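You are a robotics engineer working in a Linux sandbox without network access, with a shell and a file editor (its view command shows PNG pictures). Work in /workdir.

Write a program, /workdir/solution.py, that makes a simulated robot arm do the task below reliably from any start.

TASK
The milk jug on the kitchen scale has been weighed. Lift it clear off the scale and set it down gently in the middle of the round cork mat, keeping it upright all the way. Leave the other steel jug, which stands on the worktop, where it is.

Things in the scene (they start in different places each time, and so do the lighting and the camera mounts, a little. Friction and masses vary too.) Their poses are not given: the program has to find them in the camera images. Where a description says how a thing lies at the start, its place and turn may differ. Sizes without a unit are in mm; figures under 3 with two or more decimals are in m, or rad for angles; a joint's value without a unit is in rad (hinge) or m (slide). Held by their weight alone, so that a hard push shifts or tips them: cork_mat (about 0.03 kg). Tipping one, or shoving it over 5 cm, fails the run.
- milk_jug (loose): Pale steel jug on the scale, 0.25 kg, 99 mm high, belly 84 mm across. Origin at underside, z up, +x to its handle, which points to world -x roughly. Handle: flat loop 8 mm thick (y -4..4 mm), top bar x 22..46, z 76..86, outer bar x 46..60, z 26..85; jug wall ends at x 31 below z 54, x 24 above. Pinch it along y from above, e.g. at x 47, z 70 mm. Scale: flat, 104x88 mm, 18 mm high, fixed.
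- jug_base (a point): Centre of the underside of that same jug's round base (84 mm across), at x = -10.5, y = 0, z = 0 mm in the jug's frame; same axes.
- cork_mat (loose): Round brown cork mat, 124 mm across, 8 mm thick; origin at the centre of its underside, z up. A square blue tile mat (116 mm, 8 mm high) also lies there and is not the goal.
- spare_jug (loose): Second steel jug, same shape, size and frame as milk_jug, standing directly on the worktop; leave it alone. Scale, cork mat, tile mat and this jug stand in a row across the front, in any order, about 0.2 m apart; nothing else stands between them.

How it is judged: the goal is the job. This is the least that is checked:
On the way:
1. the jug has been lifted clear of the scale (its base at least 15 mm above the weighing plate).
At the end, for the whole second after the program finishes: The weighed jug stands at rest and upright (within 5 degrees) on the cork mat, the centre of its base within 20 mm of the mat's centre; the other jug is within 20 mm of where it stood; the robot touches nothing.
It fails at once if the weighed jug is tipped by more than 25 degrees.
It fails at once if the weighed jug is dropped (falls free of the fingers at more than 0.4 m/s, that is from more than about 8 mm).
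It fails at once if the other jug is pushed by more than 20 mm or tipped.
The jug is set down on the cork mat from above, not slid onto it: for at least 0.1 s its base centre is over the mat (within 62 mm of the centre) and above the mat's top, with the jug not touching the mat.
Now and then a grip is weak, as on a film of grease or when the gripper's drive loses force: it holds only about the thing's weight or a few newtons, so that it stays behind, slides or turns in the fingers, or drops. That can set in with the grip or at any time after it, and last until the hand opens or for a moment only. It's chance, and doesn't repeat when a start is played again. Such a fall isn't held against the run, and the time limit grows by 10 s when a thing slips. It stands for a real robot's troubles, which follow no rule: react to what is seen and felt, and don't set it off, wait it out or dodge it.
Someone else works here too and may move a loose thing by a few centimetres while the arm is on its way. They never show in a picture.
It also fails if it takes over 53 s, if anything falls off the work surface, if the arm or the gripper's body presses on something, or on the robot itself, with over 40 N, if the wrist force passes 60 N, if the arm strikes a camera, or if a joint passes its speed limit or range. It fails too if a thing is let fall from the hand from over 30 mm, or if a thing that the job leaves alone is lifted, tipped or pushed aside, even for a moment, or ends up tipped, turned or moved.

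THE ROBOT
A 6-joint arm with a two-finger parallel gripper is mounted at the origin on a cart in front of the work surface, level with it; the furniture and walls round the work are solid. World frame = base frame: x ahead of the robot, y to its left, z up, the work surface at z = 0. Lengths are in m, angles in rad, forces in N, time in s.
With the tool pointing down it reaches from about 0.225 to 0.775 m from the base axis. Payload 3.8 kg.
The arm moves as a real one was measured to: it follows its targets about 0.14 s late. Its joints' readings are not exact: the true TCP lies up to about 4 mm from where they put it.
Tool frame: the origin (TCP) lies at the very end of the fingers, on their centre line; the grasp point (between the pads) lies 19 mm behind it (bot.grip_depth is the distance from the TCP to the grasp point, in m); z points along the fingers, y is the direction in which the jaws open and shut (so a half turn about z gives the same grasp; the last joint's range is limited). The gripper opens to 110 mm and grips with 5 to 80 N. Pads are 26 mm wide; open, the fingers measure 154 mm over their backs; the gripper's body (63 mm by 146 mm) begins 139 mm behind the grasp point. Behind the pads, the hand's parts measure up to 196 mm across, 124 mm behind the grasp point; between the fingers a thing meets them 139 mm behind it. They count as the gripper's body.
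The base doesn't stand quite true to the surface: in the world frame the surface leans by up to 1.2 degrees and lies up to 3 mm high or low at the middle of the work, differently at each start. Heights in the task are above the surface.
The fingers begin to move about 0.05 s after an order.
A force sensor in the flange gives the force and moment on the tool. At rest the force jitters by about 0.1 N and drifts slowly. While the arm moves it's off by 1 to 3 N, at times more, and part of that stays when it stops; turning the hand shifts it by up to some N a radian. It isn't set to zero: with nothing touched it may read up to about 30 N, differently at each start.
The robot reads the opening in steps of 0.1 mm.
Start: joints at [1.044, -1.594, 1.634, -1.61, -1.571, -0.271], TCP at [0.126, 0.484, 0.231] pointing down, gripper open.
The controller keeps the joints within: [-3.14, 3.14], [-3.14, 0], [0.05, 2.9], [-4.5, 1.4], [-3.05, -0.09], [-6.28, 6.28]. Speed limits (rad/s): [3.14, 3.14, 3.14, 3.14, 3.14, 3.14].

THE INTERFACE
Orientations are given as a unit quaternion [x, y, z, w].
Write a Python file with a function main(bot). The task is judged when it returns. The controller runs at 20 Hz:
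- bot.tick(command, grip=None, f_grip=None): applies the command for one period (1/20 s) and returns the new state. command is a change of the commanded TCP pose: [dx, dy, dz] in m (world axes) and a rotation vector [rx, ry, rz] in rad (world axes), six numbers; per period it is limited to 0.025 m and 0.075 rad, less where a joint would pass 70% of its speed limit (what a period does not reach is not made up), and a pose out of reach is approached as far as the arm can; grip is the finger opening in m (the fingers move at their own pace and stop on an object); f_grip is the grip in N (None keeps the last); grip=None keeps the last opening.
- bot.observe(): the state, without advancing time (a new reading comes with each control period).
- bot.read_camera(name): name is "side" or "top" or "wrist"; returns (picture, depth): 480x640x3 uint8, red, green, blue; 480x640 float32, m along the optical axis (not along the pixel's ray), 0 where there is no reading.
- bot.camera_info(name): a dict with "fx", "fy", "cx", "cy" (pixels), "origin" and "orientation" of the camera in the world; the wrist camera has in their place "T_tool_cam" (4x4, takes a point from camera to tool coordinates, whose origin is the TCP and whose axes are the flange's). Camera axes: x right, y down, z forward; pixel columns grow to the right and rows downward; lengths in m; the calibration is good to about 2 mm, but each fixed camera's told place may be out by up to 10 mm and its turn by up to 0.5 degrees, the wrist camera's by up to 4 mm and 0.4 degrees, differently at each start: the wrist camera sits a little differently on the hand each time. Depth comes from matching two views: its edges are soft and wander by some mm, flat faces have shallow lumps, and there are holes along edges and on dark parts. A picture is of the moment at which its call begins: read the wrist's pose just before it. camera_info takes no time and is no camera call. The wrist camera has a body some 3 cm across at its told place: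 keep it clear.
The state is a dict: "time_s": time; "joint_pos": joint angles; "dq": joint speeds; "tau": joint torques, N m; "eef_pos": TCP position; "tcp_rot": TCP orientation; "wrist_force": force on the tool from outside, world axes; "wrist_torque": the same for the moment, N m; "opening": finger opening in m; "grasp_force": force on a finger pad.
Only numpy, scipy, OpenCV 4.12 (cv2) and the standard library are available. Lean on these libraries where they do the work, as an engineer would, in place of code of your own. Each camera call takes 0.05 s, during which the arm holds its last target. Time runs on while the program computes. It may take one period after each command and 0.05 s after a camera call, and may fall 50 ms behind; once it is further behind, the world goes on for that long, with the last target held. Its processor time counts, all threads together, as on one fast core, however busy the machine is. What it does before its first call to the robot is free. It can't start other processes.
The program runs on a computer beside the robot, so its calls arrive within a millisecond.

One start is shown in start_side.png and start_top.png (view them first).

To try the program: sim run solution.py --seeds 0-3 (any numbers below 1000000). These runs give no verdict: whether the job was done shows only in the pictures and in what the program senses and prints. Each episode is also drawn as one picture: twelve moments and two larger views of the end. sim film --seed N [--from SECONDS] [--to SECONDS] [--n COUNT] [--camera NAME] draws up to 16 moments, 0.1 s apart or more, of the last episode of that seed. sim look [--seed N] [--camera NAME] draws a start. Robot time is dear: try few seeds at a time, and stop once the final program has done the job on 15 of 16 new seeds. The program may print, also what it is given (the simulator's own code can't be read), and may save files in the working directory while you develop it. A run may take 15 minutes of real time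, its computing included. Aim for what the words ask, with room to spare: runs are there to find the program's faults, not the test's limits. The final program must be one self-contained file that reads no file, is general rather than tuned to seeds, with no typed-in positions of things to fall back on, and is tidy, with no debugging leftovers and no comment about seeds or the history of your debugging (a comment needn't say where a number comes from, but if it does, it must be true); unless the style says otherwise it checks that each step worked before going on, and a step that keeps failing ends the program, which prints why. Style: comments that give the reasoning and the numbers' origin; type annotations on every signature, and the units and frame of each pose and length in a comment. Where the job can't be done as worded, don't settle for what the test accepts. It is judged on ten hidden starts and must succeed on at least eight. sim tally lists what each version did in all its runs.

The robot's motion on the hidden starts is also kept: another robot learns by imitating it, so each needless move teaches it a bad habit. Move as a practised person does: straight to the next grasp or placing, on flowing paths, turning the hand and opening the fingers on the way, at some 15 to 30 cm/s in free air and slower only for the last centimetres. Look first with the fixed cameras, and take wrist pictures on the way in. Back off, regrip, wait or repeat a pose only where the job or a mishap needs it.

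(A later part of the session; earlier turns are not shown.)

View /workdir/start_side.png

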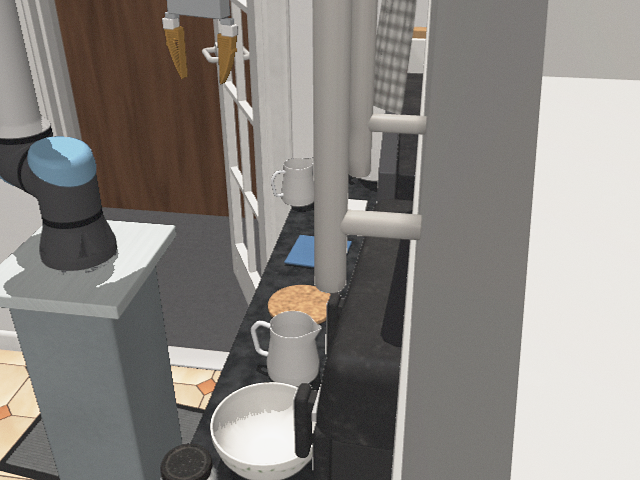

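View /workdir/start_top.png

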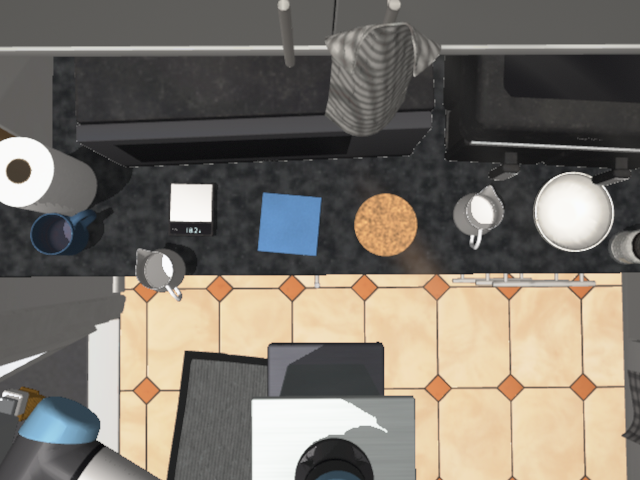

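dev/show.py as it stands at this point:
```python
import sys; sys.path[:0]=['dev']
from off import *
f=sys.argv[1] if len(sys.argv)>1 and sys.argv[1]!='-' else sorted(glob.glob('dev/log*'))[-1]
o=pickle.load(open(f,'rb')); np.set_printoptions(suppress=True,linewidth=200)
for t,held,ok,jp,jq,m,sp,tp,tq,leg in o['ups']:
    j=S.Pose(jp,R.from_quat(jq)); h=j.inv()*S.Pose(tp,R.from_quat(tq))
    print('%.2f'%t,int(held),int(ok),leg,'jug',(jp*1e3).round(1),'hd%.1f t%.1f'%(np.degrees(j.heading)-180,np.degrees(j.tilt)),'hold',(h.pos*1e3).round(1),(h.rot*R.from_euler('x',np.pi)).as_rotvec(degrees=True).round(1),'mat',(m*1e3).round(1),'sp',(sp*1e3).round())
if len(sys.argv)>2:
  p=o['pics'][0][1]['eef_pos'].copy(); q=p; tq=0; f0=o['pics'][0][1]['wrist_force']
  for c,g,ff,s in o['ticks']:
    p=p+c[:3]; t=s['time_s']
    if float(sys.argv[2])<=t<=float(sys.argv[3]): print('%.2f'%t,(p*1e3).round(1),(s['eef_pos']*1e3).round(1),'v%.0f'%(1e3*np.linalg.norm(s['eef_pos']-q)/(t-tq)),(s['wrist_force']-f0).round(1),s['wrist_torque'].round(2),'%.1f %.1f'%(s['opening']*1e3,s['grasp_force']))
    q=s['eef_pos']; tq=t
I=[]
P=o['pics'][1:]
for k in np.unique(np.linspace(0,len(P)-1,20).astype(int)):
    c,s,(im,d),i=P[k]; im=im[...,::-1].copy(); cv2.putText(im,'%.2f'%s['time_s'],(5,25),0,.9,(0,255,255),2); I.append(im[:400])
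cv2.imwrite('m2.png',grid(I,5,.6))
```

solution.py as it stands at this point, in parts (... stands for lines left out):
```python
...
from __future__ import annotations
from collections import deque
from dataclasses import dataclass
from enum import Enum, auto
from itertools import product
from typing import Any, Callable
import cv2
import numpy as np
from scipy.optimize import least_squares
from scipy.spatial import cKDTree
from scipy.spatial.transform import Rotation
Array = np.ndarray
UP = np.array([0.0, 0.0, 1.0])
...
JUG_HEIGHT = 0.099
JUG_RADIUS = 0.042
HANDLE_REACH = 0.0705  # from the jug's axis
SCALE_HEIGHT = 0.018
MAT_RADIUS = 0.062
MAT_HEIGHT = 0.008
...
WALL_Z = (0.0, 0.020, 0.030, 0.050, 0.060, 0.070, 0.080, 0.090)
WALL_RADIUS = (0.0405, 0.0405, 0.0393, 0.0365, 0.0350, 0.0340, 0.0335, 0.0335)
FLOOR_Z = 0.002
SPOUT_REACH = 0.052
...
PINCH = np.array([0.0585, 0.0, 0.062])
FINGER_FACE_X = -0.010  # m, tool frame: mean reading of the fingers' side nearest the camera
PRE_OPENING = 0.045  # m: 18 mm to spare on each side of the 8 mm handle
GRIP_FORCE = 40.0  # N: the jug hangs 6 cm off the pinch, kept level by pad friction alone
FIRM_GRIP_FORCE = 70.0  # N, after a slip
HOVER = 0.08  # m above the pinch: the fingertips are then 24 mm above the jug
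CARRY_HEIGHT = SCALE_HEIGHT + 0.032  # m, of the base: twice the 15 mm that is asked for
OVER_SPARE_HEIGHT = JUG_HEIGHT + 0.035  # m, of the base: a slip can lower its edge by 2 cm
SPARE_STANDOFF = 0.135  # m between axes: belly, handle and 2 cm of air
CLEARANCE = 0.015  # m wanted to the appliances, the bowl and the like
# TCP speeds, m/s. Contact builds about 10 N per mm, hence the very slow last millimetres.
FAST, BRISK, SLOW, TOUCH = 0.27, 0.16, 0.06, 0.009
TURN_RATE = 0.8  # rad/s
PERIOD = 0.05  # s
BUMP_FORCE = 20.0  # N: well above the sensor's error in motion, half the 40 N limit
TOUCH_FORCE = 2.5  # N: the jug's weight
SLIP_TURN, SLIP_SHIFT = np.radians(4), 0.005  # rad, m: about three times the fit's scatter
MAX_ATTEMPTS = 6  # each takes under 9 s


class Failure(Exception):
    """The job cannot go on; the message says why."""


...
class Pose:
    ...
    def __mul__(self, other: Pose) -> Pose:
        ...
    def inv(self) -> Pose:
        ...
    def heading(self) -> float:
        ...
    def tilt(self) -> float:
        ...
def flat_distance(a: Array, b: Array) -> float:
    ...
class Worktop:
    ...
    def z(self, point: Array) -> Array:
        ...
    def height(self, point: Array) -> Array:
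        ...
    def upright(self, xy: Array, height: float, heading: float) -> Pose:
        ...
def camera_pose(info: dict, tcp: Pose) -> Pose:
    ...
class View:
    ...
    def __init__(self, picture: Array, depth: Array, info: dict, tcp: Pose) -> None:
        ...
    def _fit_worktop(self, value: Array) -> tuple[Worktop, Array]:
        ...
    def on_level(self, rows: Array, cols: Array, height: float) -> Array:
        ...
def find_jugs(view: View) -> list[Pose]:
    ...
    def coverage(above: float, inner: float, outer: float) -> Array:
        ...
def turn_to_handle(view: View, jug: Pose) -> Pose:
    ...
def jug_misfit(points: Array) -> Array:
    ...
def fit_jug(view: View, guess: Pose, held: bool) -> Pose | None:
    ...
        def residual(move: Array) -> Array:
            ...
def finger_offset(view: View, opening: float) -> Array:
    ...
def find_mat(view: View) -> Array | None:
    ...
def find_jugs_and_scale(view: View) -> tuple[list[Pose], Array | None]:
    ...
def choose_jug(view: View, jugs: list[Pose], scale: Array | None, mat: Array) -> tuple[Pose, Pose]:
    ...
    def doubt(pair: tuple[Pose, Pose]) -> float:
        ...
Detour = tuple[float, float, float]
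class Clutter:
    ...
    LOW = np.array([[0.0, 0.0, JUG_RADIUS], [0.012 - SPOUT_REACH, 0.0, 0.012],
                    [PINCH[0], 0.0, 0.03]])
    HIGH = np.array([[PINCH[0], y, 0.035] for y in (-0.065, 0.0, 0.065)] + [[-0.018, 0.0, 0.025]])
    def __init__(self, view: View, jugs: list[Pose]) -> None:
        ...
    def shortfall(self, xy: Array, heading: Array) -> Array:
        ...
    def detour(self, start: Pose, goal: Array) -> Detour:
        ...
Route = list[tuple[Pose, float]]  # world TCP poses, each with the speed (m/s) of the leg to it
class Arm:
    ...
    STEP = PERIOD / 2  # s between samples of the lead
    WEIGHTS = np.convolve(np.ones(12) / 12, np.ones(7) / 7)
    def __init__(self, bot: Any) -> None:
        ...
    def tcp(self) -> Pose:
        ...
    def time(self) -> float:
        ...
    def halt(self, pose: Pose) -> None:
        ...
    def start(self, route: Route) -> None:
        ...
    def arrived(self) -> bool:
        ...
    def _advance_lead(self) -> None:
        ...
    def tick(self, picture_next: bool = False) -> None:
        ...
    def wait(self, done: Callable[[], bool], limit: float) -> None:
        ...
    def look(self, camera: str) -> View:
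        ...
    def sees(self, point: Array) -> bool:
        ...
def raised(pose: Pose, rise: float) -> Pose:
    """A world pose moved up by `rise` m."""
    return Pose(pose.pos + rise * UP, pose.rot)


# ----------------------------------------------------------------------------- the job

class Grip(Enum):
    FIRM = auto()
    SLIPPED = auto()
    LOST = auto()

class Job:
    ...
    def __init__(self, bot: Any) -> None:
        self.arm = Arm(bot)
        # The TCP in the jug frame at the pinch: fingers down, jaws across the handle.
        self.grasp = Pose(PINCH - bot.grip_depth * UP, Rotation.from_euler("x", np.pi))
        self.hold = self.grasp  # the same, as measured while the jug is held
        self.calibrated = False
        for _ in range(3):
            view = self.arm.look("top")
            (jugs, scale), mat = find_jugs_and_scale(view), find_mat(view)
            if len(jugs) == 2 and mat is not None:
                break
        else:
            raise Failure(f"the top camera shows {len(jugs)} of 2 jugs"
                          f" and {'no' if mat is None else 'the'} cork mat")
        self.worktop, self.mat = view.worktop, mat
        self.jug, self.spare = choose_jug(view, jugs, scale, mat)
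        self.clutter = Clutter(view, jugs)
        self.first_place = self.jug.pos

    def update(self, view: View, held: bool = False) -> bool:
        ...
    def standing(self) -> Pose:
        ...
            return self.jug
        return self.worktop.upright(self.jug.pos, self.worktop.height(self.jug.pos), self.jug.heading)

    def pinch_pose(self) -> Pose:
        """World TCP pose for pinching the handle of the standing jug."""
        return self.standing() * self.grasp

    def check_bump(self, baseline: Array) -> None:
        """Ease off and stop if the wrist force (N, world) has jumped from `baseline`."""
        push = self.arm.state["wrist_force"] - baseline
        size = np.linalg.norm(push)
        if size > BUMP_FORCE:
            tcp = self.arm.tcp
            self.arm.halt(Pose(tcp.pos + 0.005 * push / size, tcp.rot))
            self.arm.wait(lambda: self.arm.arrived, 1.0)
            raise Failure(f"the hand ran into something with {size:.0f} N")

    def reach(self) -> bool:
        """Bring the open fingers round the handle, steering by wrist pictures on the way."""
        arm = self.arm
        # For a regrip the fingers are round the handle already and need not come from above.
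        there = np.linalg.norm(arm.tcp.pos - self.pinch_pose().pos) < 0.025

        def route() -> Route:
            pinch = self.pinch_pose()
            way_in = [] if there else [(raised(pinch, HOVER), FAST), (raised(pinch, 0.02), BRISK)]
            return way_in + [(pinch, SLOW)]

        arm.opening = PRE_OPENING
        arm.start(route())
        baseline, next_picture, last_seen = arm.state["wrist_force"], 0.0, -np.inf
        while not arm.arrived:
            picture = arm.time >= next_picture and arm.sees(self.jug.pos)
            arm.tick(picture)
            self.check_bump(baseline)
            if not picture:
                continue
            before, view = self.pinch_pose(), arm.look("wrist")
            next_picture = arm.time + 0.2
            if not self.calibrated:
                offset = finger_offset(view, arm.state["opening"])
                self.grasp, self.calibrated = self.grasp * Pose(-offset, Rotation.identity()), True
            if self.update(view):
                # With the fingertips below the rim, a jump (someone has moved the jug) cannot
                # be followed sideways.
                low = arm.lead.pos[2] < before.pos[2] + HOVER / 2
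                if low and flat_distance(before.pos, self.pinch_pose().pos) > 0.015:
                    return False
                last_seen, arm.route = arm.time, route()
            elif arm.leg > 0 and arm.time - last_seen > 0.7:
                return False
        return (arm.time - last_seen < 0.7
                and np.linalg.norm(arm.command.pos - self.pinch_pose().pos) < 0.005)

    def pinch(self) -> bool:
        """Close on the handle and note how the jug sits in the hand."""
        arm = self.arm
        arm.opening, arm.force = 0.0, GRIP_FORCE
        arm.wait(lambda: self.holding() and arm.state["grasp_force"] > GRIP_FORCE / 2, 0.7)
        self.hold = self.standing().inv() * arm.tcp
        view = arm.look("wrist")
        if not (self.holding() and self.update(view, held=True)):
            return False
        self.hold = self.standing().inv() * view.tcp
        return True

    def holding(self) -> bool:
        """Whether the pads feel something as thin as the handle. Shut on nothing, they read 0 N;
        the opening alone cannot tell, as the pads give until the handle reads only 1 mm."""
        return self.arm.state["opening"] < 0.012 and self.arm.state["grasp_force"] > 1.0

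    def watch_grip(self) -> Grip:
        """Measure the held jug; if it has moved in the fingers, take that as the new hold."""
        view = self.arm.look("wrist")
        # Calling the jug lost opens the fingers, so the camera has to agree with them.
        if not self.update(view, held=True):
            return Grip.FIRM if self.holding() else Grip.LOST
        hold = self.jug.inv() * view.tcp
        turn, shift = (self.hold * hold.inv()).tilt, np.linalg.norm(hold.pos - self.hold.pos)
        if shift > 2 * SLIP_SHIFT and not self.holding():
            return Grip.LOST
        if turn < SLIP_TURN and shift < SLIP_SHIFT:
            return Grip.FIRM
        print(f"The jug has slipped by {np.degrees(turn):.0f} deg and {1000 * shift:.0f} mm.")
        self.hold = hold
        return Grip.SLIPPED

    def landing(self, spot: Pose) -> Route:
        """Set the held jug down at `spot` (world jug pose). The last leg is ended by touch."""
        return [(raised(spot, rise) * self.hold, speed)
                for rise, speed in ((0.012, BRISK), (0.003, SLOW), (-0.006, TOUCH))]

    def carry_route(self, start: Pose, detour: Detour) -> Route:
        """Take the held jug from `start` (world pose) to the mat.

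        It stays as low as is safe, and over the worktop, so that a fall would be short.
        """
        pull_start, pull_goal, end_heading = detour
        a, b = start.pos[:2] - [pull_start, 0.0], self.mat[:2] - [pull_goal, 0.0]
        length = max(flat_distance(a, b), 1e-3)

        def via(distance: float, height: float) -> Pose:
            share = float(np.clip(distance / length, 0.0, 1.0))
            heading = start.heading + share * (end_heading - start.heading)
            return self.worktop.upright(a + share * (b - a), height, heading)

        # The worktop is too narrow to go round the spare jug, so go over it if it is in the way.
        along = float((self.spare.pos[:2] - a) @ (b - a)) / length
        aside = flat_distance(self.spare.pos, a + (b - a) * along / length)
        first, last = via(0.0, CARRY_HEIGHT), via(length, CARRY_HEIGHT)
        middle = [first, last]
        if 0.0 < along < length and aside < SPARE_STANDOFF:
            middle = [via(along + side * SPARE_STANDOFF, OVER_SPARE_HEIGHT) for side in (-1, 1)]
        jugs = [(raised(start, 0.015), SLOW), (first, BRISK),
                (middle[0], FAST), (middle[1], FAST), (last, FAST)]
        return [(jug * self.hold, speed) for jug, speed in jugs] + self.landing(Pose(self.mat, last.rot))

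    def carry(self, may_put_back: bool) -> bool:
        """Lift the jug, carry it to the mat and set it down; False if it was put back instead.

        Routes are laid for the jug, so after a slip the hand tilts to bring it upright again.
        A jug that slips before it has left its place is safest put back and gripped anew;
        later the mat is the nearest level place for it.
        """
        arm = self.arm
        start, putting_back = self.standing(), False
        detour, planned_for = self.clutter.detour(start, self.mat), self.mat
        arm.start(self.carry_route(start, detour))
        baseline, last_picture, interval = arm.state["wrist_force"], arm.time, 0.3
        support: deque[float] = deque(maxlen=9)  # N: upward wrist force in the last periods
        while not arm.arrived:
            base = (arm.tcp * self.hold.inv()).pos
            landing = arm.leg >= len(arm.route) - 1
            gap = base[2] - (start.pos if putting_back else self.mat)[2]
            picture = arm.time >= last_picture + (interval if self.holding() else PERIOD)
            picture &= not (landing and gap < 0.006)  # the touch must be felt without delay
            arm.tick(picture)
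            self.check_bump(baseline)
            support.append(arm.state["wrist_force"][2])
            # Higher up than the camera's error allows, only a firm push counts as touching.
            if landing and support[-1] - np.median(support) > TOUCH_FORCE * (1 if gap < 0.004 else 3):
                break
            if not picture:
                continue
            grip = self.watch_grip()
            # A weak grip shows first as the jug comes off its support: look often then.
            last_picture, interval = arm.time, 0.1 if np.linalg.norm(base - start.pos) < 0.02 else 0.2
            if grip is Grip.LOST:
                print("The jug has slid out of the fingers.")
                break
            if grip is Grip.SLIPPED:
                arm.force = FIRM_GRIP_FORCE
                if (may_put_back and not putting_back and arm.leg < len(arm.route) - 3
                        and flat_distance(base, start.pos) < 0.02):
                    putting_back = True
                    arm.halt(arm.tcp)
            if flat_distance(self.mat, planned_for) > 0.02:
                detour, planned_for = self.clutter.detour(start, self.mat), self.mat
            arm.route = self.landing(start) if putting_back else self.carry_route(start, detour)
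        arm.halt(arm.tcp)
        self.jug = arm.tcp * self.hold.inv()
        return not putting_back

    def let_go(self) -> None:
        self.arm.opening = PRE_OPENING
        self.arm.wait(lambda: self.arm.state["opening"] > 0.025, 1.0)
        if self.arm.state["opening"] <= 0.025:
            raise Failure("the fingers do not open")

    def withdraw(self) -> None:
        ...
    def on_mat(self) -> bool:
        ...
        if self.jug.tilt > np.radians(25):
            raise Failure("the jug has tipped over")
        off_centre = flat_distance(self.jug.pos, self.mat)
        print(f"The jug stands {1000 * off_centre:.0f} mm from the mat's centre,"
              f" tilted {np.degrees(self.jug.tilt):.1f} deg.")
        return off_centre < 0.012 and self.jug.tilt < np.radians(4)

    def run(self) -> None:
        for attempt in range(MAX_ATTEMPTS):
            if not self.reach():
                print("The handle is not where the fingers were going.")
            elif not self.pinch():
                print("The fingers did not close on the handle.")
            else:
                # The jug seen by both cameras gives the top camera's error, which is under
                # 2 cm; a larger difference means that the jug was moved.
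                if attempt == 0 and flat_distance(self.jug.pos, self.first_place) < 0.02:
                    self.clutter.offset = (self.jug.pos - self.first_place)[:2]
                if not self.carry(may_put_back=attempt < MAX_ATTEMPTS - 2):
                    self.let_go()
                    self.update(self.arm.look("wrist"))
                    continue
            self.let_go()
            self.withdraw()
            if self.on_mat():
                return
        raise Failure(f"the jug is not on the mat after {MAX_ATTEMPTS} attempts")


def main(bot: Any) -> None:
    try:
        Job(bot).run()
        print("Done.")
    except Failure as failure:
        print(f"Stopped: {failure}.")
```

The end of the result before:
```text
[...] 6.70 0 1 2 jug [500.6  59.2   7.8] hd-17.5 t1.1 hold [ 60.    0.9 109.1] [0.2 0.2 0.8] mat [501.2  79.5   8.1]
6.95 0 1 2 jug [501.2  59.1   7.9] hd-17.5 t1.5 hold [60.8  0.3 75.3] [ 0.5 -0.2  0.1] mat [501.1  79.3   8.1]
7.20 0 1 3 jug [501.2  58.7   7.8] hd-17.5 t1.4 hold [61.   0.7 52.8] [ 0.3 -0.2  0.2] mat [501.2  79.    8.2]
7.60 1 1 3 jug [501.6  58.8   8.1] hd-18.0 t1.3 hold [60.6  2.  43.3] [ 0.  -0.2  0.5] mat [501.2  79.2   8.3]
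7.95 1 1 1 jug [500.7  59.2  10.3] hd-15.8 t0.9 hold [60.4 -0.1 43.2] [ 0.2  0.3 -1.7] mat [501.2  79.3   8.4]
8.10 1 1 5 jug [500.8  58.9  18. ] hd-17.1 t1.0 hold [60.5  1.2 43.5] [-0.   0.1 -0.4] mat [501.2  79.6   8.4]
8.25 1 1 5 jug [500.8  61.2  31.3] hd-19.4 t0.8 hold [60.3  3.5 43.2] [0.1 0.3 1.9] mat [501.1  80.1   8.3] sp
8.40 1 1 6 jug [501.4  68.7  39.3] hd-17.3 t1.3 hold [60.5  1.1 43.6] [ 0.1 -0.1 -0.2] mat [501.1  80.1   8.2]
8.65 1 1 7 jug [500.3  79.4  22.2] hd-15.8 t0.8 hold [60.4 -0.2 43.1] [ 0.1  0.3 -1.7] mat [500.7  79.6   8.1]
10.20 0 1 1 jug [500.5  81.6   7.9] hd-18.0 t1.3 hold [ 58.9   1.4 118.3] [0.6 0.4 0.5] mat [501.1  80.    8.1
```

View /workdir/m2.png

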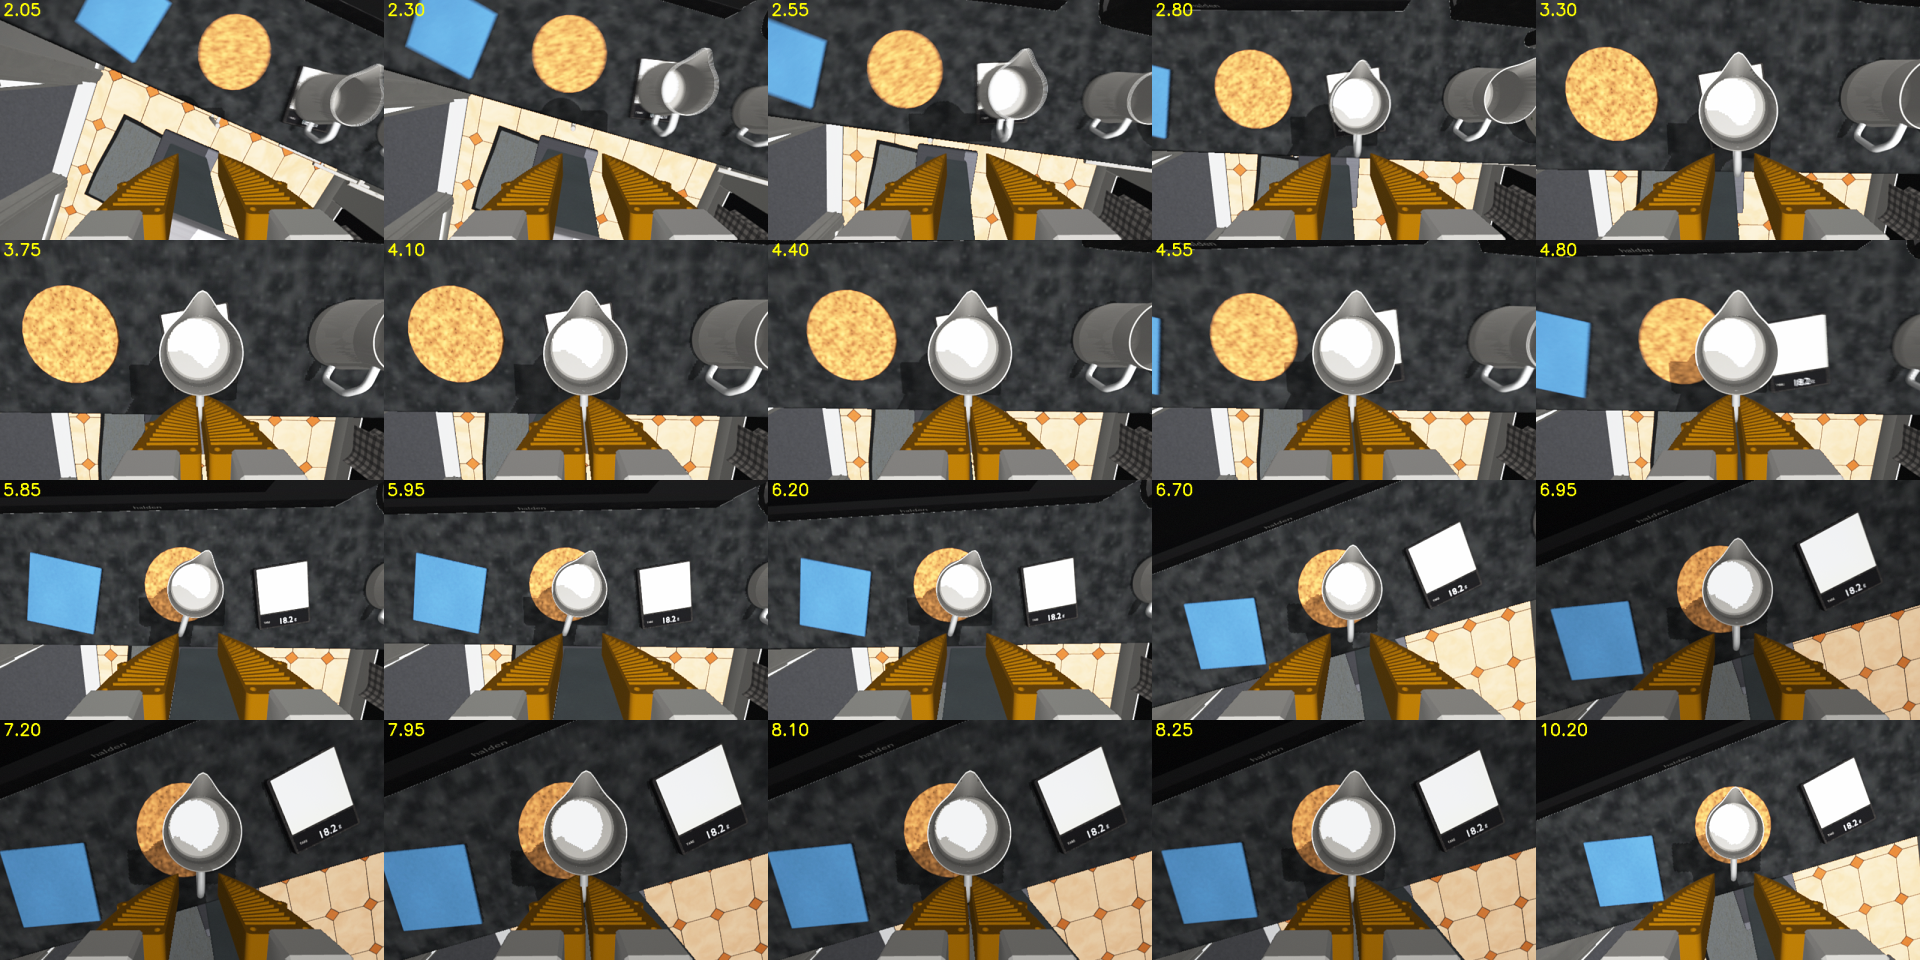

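```bash
cd /workdir; cat > dev/exp2.py <<'E'
import numpy as np, sys, types
S=types.ModuleType('S'); sys.modules['S']=S; exec(open('/workdir/solution.py').read(),S.__dict__)
def main(bot):
    J=S.Job(bot); arm=J.arm; J.reach(); g0=J.grasp
    for k,(x,z) in enumerate([(58.5,46),(58.5,54),(56.5,46),(56.5,54),(58.5,62),(56.5,62)]):
        J.grasp=S.Pose(g0.pos+np.array([x/1e3,0,z/1e3])-S.PINCH,g0.rot)
        arm.start([(J.pinch_pose(),.06)]); arm.wait(lambda:arm.arrived,2)
        ok=J.pinch(); p=arm.command; h0=J.hold; tl=[]
        arm.start([(S.raised(p,.05),.15)]); arm.wait(lambda:arm.arrived,2); o=arm.state['opening']; arm.force=5
        for n in range(6):
            arm.tick(); arm.tick(); v=arm.look('wrist')
            if J.update(v,True): h=J.jug.inv()*v.tcp; tl.append((round(float(np.degrees((h0*h.inv()).tilt))),round(float(h.pos[2]-h0.pos[2])*1e3)))
        print((x,z),ok,o,tl)
        arm.start([(S.raised(p,max(0,tl[-1][1])/1e3*.5),.07)]); arm.wait(lambda:arm.arrived,2); arm.tick()
        arm.opening=.04; arm.wait(lambda:False,.3); J.update(arm.look('wrist'))
E
sim run dev/exp2.py --seeds 201
```

```text
seed 201: ran (27.41 s, 0.16 s of it while the program computed)
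  peaks (forces smoothed over 0.04 s; joint_speed as a share of its limit): {'wrist_N': 5.15, 'joint_speed': 0.18}
  printed:
    (58.5, 46) True 0.004635 [(18, 2), (34, 5), (34, 5), (34, 5), (34, 6), (34, 5)]
    (58.5, 54) True 0.004429 [(19, 4), (34, 7), (35, 7), (35, 8), (34, 8), (35, 7)]
    (56.5, 46) True 0.004635 [(18, 3), (34, 7), (34, 7), (34, 7), (34, 7), (34, 7)]
    (56.5, 54) True 0.004429 [(19, 5), (34, 9), (35, 9), (35, 8), (35, 9), (35, 9)]
    (58.5, 62) True 0.002472 [(21, 4), (36, 8), (36, 8), (37, 7), (36, 8), (36, 8)]
    (56.5, 62) True 0.002472 [(15, 3), (38, 9), (38, 9), (39, 8), (38, 9), (39, 10)]
seed 201 drawn, picture: /workdir/pics/film_39_201.png
1 run
```

```bash
cd /workdir; python3 - <<'E'
s=open('solution.py').read()
def rep(a,b):
    global s
    assert s.count(a)==1,(a,s.count(a)); s=s.replace(a,b)
rep('''MAX_ATTEMPTS =''','''# A jug that has slipped further than this (rad, m), or is gripped with less than this (N),
# is not carried on.
SAFE_TURN, SAFE_SHIFT, SAFE_FORCE = np.radians(15), 0.015, 15.0
MAX_ATTEMPTS =''')
rep('''        self.hold = self.grasp  # the same, as measured while the jug is held
''','''        # The same as measured in the hand: now, and when the fingers closed.
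        self.hold = self.first_hold = self.grasp
''')
rep("        self.worktop, self.mat = view.worktop, mat\n","        self.worktop, self.mat, self.bare_scale = view.worktop, mat, scale\n")
a=s.index('        arm.wait(lambda: self.holding() and arm.state["grasp_force"] > GRIP_FORCE / 2'); b=s.index("    def holding(")
s=s[:a]+'''        arm.wait(self.firm, 0.6)
        self.hold = self.standing().inv() * arm.tcp
        view = arm.look("wrist")
        if not (self.firm() and self.update(view, held=True)):
            return False
        self.hold = self.first_hold = self.standing().inv() * view.tcp
        return True

    def firm(self) -> bool:
        return self.holding() and self.arm.state["grasp_force"] > SAFE_FORCE

'''+s[b:]
a=s.index("    def watch_grip("); b=s.index("    def carry_route(")
s=s[:a]+'''    def watch_grip(self) -> Grip:
        """Measure the held jug; if it has moved in the fingers, take that as the new hold."""
        view = self.arm.look("wrist")
        seen = self.update(view, held=True)
        hold = self.jug.inv() * view.tcp if seen else self.hold
        turn, shift = slip_between(self.hold, hold)
        # Calling the jug lost opens the fingers, so the camera has to agree with them.
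        if not self.holding() and (not seen or shift > SAFE_SHIFT):
            return Grip.LOST
        slipped = turn > SLIP_TURN or shift > SLIP_SHIFT
        if slipped:
            print(f"The jug has slipped by {np.degrees(turn):.0f} deg and {1000 * shift:.0f} mm.")
            self.hold = hold
        turn, shift = slip_between(self.first_hold, self.hold)
        if turn > SAFE_TURN or shift > SAFE_SHIFT or not self.firm():
            return Grip.FAILING
        return Grip.SLIPPED if slipped else Grip.FIRM

    def hand_for(self, jug: Pose) -> Pose:
        """World TCP pose that puts the held jug at `jug` (world).

        After a slip the hand tilts to bring the jug upright again, but only so far: a jug that
        swings freely would not follow, and rights itself when it is set down.
        """
        swing = (self.hold.rot * self.first_hold.rot.inv()).as_rotvec()[1]
        tilt = Rotation.from_euler("y", np.clip(swing, -SAFE_TURN, SAFE_TURN))
        return jug * Pose(self.hold.pos, tilt * self.first_hold.rot)

    def landing(self, spot: Pose) -> Route:
        """Set the held jug down at `spot` (world jug pose). The last leg is ended by touch."""
        return [(self.hand_for(raised(spot, rise)), speed)
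                for rise, speed in ((0.012, BRISK), (0.003, SLOW), (-0.01, TOUCH))]

    def refuge(self, start: Pose, grip: Grip) -> Pose | None:
        """Where (world jug pose) to put a slipping jug down for a new grip; None to go on.

        A jug that has not yet left `start` goes back there. Later a small slip is only
        corrected, but a failing grip sends the jug down as soon as there is room below.
        """
        jug = self.arm.command * self.hold.inv()
        if flat_distance(jug.pos, self.mat) < MAT_RADIUS + JUG_RADIUS:
            return None
        if flat_distance(jug.pos, start.pos) < (0.11 if grip is Grip.FAILING else 0.04):
            return start
        in_the_way = [self.spare.pos] + ([] if self.bare_scale is None else [self.bare_scale])
        if grip is not Grip.FAILING or any(flat_distance(jug.pos, p) < 0.12 for p in in_the_way):
            return None
        # The tile mat may lie below; the landing's last leg reaches the worktop if it does not.
        return self.worktop.upright(jug.pos, MAT_HEIGHT, (self.arm.command * self.first_hold.inv()).heading)

'''+s[b:]
rep("        return [(jug * self.hold, speed) for jug, speed in jugs] + self.landing(Pose(self.mat, last.rot))",
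"        down = self.landing(Pose(self.mat, last.rot))\n        return [(self.hand_for(jug), speed) for jug, speed in jugs] + down")
a=s.index("    def carry(self"); b=s.index("    def let_go(")
s=s[:a]+'''    def carry(self) -> bool:
        """Lift the jug, carry it to the mat and set it down; False if a slip cut that short."""
        arm = self.arm
        start, refuge, way_back = self.standing(), None, []
        detour, planned_for = self.clutter.detour(start, self.mat), self.mat
        arm.start(self.carry_route(start, detour))
        baseline, last_picture, interval = arm.state["wrist_force"], arm.time, 0.3
        support: deque[float] = deque(maxlen=9)  # N: upward wrist force in the last periods
        while not arm.arrived:
            base = (arm.tcp * self.hold.inv()).pos
            landing = arm.leg >= len(arm.route) - 1
            gap = base[2] - (self.mat if refuge is None else refuge.pos)[2]
            alarm = refuge is None and not self.firm()
            picture = arm.time >= last_picture + (PERIOD if alarm else interval)
            picture &= not (landing and gap < 0.006)  # the touch must be felt without delay
            arm.tick(picture)
            self.check_bump(baseline)
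            support.append(arm.state["wrist_force"][2])
            # Higher up than the camera's error allows, only a firm push counts as touching.
            if landing and support[-1] - np.median(support) > TOUCH_FORCE * (1 if gap < 0.004 else 3):
                break
            if not picture:
                continue
            grip = self.watch_grip()
            # A weak grip shows first as the jug comes off its support: look often then.
            last_picture, interval = arm.time, 0.1 if np.linalg.norm(base - start.pos) < 0.02 else 0.2
            if grip is Grip.LOST:
                print("The jug has slid out of the fingers.")
                break
            if grip is not Grip.FIRM and refuge is None:
                arm.force, refuge = FIRM_GRIP_FORCE, self.refuge(start, grip)
                if refuge is not None:
                    print("Putting the jug down to grip it anew.")
                    # Going back to the start is done at the present height, then down.
                    aside = refuge is start and flat_distance(base, start.pos) > 0.01
                    way_back = [raised(start, base[2] - start.pos[2])] if aside else []
                    arm.halt(arm.tcp if refuge is start else arm.command)
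            if refuge is not None:
                arm.route = [(self.hand_for(jug), BRISK) for jug in way_back] + self.landing(refuge)
                continue
            if flat_distance(self.mat, planned_for) > 0.02:
                detour, planned_for = self.clutter.detour(start, self.mat), self.mat
            arm.route = self.carry_route(start, detour)
        arm.halt(arm.tcp)
        self.jug = arm.tcp * self.hold.inv()
        return refuge is None

'''+s[b:]
rep('''    SLIPPED = auto()
    LOST = auto()
''','''    SLIPPED = auto()  # a little, and the jug can be carried on
    FAILING = auto()
    LOST = auto()


def slip_between(before: Pose, after: Pose) -> tuple[float, float]:
    """How far a jug has tilted (rad) and slid (m) between two TCP poses in its frame."""
    return (before * after.inv()).tilt, float(np.linalg.norm(after.pos - before.pos))
''')
rep('''        # For a regrip the fingers are round the handle already and need not come from above.
        there = np.linalg.norm(arm.tcp.pos - self.pinch_pose().pos) < 0.025
''','''        there = self.round_handle()
''')
rep('''    def check_bump(''','''    def round_handle(self) -> bool:
        """Whether the fingers are at the handle, so that a regrip need not come from above."""
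        return np.linalg.norm(self.arm.tcp.pos - self.pinch_pose().pos) < 0.025

    def check_bump(''')
a=s.index("    def run(self"); b=s.index("def main(")
s=s[:a]+'''    def run(self) -> None:
        for attempt in range(MAX_ATTEMPTS):
            regrip = False
            if not self.reach():
                print("The handle is not where the fingers were going.")
            elif not self.pinch():
                print("The fingers have no firm grip on the handle.")
                regrip = True
            else:
                # The jug seen by both cameras gives the top camera's error, which is under
                # 2 cm; a larger difference means that the jug was moved.
                if attempt == 0 and flat_distance(self.jug.pos, self.first_place) < 0.02:
                    self.clutter.offset = (self.jug.pos - self.first_place)[:2]
                regrip = not self.carry()
            self.let_go()
            if regrip and self.update(self.arm.look("wrist")) and self.round_handle():
                continue
            self.withdraw()
            if self.on_mat():
                return
        self.withdraw()
        raise Failure(f"the jug is not on the mat after {MAX_ATTEMPTS} attempts")


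'''+s[b:]
open('solution.py','w').write(s)
E
sed -i 's/\[:2\])>.09/[:2])>.13/' dev/wrap_weak.py
sim run dev/wrap_weak.py --seeds 207 | grep -v -e '^1 run' -e printed;  python3 dev/show.py | cut -c1-110 | tail -n +9;  sim run dev/wrap_weak.py --seeds 203 | grep -v -e '^1 run' -e printed;  python3 dev/show.py | cut -c1-110 | tail -n +9
```

```text
seed 207: ran (12.12 s, 0.07 s of it while the program computed)
  peaks (forces smoothed over 0.04 s; joint_speed as a share of its limit): {'wrist_N': 4.94, 'joint_speed': 0.36}; upsets: ['cork_mat was moved 16 mm at 5.0 s']
    The jug has slipped by 20 deg and 32 mm.
    Putting the jug down to grip it anew.
    The jug has slipped by 8 deg and 4 mm.
    The jug has slipped by 4 deg and 8 mm.
    The jug stands 2 mm from the mat's centre, tilted 0.3 deg.
    Done.
    dev/log_1799225480406.pkl t=10.75
seed 207 drawn, picture: /workdir/pics/film_40_207.png
4.05 1 1 3 jug [476.3  81.4  23.6] hd-34.5 t0.7 hold [62.7  4.1 43.6] [ 0.3 -0.1  1.2] mat [ 473.8 -318.    19
4.20 1 1 3 jug [476.1  81.5  31. ] hd-35.0 t0.9 hold [62.4  5.  43.5] [0.3 0.1 1.8] mat [ 473.8 -318.    19.2]
4.35 1 1 3 jug [476.6  75.4  42.4] hd-32.1 t0.9 hold [62.6  2.6 43.3] [ 0.4  0.2 -0.9] mat [ 473.8 -318.    19
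4.50 1 1 3 jug [477.1  53.1  50.1] hd-31.7 t0.9 hold [62.7  2.7 43.6] [ 0.6  0.1 -1.3] mat [ 473.8 -318.    19
4.75 1 1 3 jug [475.5 -11.4  52. ] hd-34.1 t1.3 hold [62.4  4.  43.3] [0.1 0.5 1.1] mat [ 473.8 -318.    19.2]
5.00 1 1 3 jug [455.7 -61.5  34.7] hd1.6 t20.5 hold [ 49.7 -24.8  45.5] [  6.4  19.  -32.5] mat [ 482.7 -309. 
5.25 1 1 0 jug [447.2 -92.   29. ] hd3.1 t28.2 hold [ 48.7 -21.2  47.2] [  9.3  27.  -32.1] mat [ 499.  -308.5
5.50 1 1 2 jug [456.6 -93.8  22.7] hd1.2 t17.6 hold [ 45.7 -28.1  46.3] [  7.1  23.5 -32.5] mat [ 499. -308.  
6.55 0 1 0 jug [477.3 -89.9  11.9] hd-36.1 t0.8 hold [58.1  3.2 44.4] [-0.1 15.1  3.1] mat [ 498.3 -307.2   11
6.65 0 1 0 jug [477.2 -89.8  12. ] hd-35.9 t1.0 hold [58.   3.1 44.4] [ 0.  15.3  2.9] mat [ 498.6 -307.1   11
6.95 0 1 1 jug [477.4 -89.6  11.7] hd-36.2 t0.9 hold [59.2  3.5 44.2] [ 0.2 12.2  2.6] mat [ 498.6 -307.2   10
7.20 0 1 1 jug [478.7 -90.3  11.4] hd-36.3 t0.6 hold [62.6  3.6 44. ] [0.4 3.6 1. ] mat [ 499.5 -306.8   10.8]
7.55 1 1 1 jug [478.9 -91.4  11.5] hd-38.0 t0.3 hold [63.8  4.5 43.7] [-0.  -0.4  1.7] mat [ 499.5 -306.8   10
7.90 1 1 1 jug [478.5 -90.8  13.5] hd-35.9 t1.1 hold [63.7  2.3 43.5] [ 0.   0.4 -0.4] mat [ 499.5 -306.8   10
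8.05 1 1 3 jug [478.  -90.6  21.1] hd-35.5 t1.1 hold [63.5  1.8 43.5] [ 0.1  0.4 -0.8] mat [ 499.5 -306.8   10
8.20 1 1 3 jug [478.8 -92.8  34.8] hd-36.7 t0.9 hold [63.6  3.6 43.6] [0.2 0.3 0.5] mat [ 499.2 -307.8   11.1]
8.35 1 1 3 jug [ 481.  -107.3   47.1] hd-36.2 t0.9 hold [63.6  3.8 43.7] [ 0.4  0.2 -0. ] mat [ 499.2 -308.5  
8.60 1 1 3 jug [ 485.5 -166.1   52.1] hd-36.3 t1.1 hold [63.4  2.5 43.7] [0.2 0.5 0.1] mat [ 499.9 -309.7   11
8.85 1 1 5 jug [ 491.1 -233.5   51.8] hd-37.8 t1.4 hold [63.4  3.6 43.6] [-0.1  0.7  1.5] mat [ 500.7 -310.   
9.10 1 1 7 jug [ 496.6 -291.5   45.9] hd-38.4 t1.3 hold [63.4  4.1 43.8] [-0.2  0.6  2.2] mat [ 501.2 -310.2  
9.35 1 1 7 jug [ 498.8 -308.1   23.5] hd-38.4 t1.5 hold [63.3  4.7 43.6] [0.2 0.8 2.2] mat [ 501.2 -310.7   12
10.70 0 1 1 jug [ 500.4 -308.9   11.9] hd-37.1 t0.3 hold [ 63.3   4.5 116.6] [ 0.  -0.3  0.9] mat [ 501.7 -310
seed 203: ran (13.17 s, 0.07 s of it while the program computed)
  peaks (forces smoothed over 0.04 s; joint_speed as a share of its limit): {'wrist_N': 7.02, 'joint_speed': 0.26}; upsets: ['cork_mat was moved 23 mm at 8.0 s']
    The jug has slipped by 15 deg and 5 mm.
    The jug has slipped by 11 deg and 3 mm.
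    Putting the jug down to grip it anew.
    The jug stands 2 mm from the mat's centre, tilted 0.8 deg.
    Done.
    dev/log_1799225531855.pkl t=11.80
seed 203 drawn, picture: /workdir/pics/film_41_203.png
4.55 1 1 2 jug [ 523.5 -229.    22.1] hd-38.5 t0.5 hold [58.4  1.1 42.9] [0.2 0.3 0.7] mat [504.2 284.3   4.5]
4.70 1 1 2 jug [ 523.3 -228.9   29.8] hd-37.5 t0.6 hold [58.5 -0.1 43.2] [ 0.1  0.2 -0.4] mat [504.2 284.3   4
4.85 1 1 2 jug [ 523.1 -225.8   47.1] hd-38.1 t0.5 hold [58.6  0.3 43.1] [0.1 0.2 0.1] mat [504.2 284.3   4.5]
5.10 1 1 3 jug [ 522.6 -203.7   97.4] hd-38.2 t0.5 hold [58.5  0.3 42.9] [0.1 0.3 0.3] mat [504.2 284.3   4.5]
5.35 1 1 3 jug [ 521.  -157.5  130.4] hd-38.0 t0.8 hold [58.6 -0.2 43.2] [-0.1  0.1  0. ] mat [503.1 288.7   4
5.60 1 1 3 jug [518.4 -91.8 133.5] hd-38.3 t0.5 hold [58.4  0.3 42.9] [0.1 0.3 0.3] mat [502.5 290.4   4.5] sp
5.75 1 1 3 jug [504.6 -38.2 117.7] hd-35.1 t14.3 hold [54.   0.7 46.1] [ 0.3 15.1 -2.7] mat [501.2 293.7   4.4
5.90 1 1 3 jug [488.5   7.5 109.8] hd-39.0 t25.5 hold [51.7 -0.1 47.8] [-0.4 26.4  0.9] mat [500.8 294.3   4.4
6.05 1 1 3 jug [490.4  47.9 109.2] hd-35.5 t24.9 hold [51.7  2.  48.6] [ 0.5 26.7 -2.2] mat [500.7 293.2   4.3
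6.30 1 1 0 jug [491.9  73.5 109.2] hd-35.7 t21.2 hold [51.6  1.2 48.7] [ 0.6 26.5 -2. ] mat [500.6 292.4   4.2
6.55 1 1 0 jug [488.3  74.6  86.8] hd-35.6 t20.0 hold [51.5 -0.8 48.7] [ 0.3 27.8 -2.3] mat [500.6 291.7   4.2
6.80 1 1 1 jug [484.2  77.5  50.2] hd-38.4 t17.4 hold [51.   1.4 48.8] [-0.3 28.7  0.3] mat [500.6 291.3   4.3
7.05 1 1 2 jug [480.8  80.6  15. ] hd-37.1 t14.9 hold [50.8  0.9 49.1] [ 0.1 29.5 -0.9] mat [500.7 290.6   4.1
7.35 0 1 0 jug [490.2  74.5   5.4] hd-39.5 t0.8 hold [48.9  3.8 55.7] [-0.1 14.8  1.6] mat [500.9 290.9   4.3]
7.45 0 1 0 jug [489.7  74.8   5.3] hd-41.2 t0.7 hold [48.2  4.8 57.1] [ 0.1 14.9  3.4] mat [500.9 291.2   4.3]
7.70 0 1 1 jug [489.9  74.9   5.1] hd-41.7 t0.7 hold [49.7  4.8 55.6] [ 0.1 13.   3.5] mat [500.8 291.1   4.2]
7.95 0 1 1 jug [489.9  75.1   5.3] hd-41.2 t0.7 hold [54.9  2.2 47.6] [0.2 5.2 1.3] mat [500.5 291.6   4.2] sp
8.35 1 1 1 jug [489.7  75.2   5.7] hd-41.7 t0.7 hold [58.3  0.7 42.5] [0.3 0.2 0.3] mat [489.4 310.2   4. ] sp
8.70 1 1 1 jug [489.   75.1   8.3] hd-41.0 t0.4 hold [58.3 -0.1 42.8] [ 0.   0.3 -0.2] mat [489.6 310.1   4.1]
8.85 1 1 3 jug [489.   75.2  16.2] hd-41.1 t0.4 hold [58.3 -0.1 42.7] [ 0.   0.3 -0.2] mat [489.5 310.2   4.1]
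9.00 1 1 3 jug [488.9  78.1  29.7] hd-41.9 t0.3 hold [58.1  0.5 42.6] [0.1 0.5 0.5] mat [489.1 312.3   4.1] sp
9.25 1 1 3 jug [489.4 114.4  45.3] hd-41.5 t0.5 hold [58.2 -0.1 42.8] [-0.   0.2  0.1] mat [488.9 313.5   4. ]
9.50 1 1 3 jug [489.6 179.4  46.3] hd-40.9 t0.5 hold [58.2 -0.4 42.8] [ 0.2  0.3 -0.4] mat [488.  314.1   4. ]
9.75 1 1 5 jug [489.2 246.7  45.9] hd-41.4 t0.4 hold [58.2  0.1 42.8] [0.1 0.4 0. ] mat [487.2 315.3   3.9] sp
10.00 1 1 7 jug [488.3 300.6  37.6] hd-41.0 t0.5 hold [58.2 -0.1 42.7] [ 0.1  0.3 -0.3] mat [486.3 314.1   3.9
10.25 1 1 7 jug [486.9 314.5  14.5] hd-41.1 t0.4 hold [58.2  0.1 42.7] [ 0.2  0.5 -0.2] mat [486.1 313.3   3.9
11.75 0 1 1 jug [486.5 315.1   3.6] hd-41.9 t0.8 hold [ 56.9  -0.3 118.5] [0.2 0.2 0.5] mat [486.3 313.4   3.9
```

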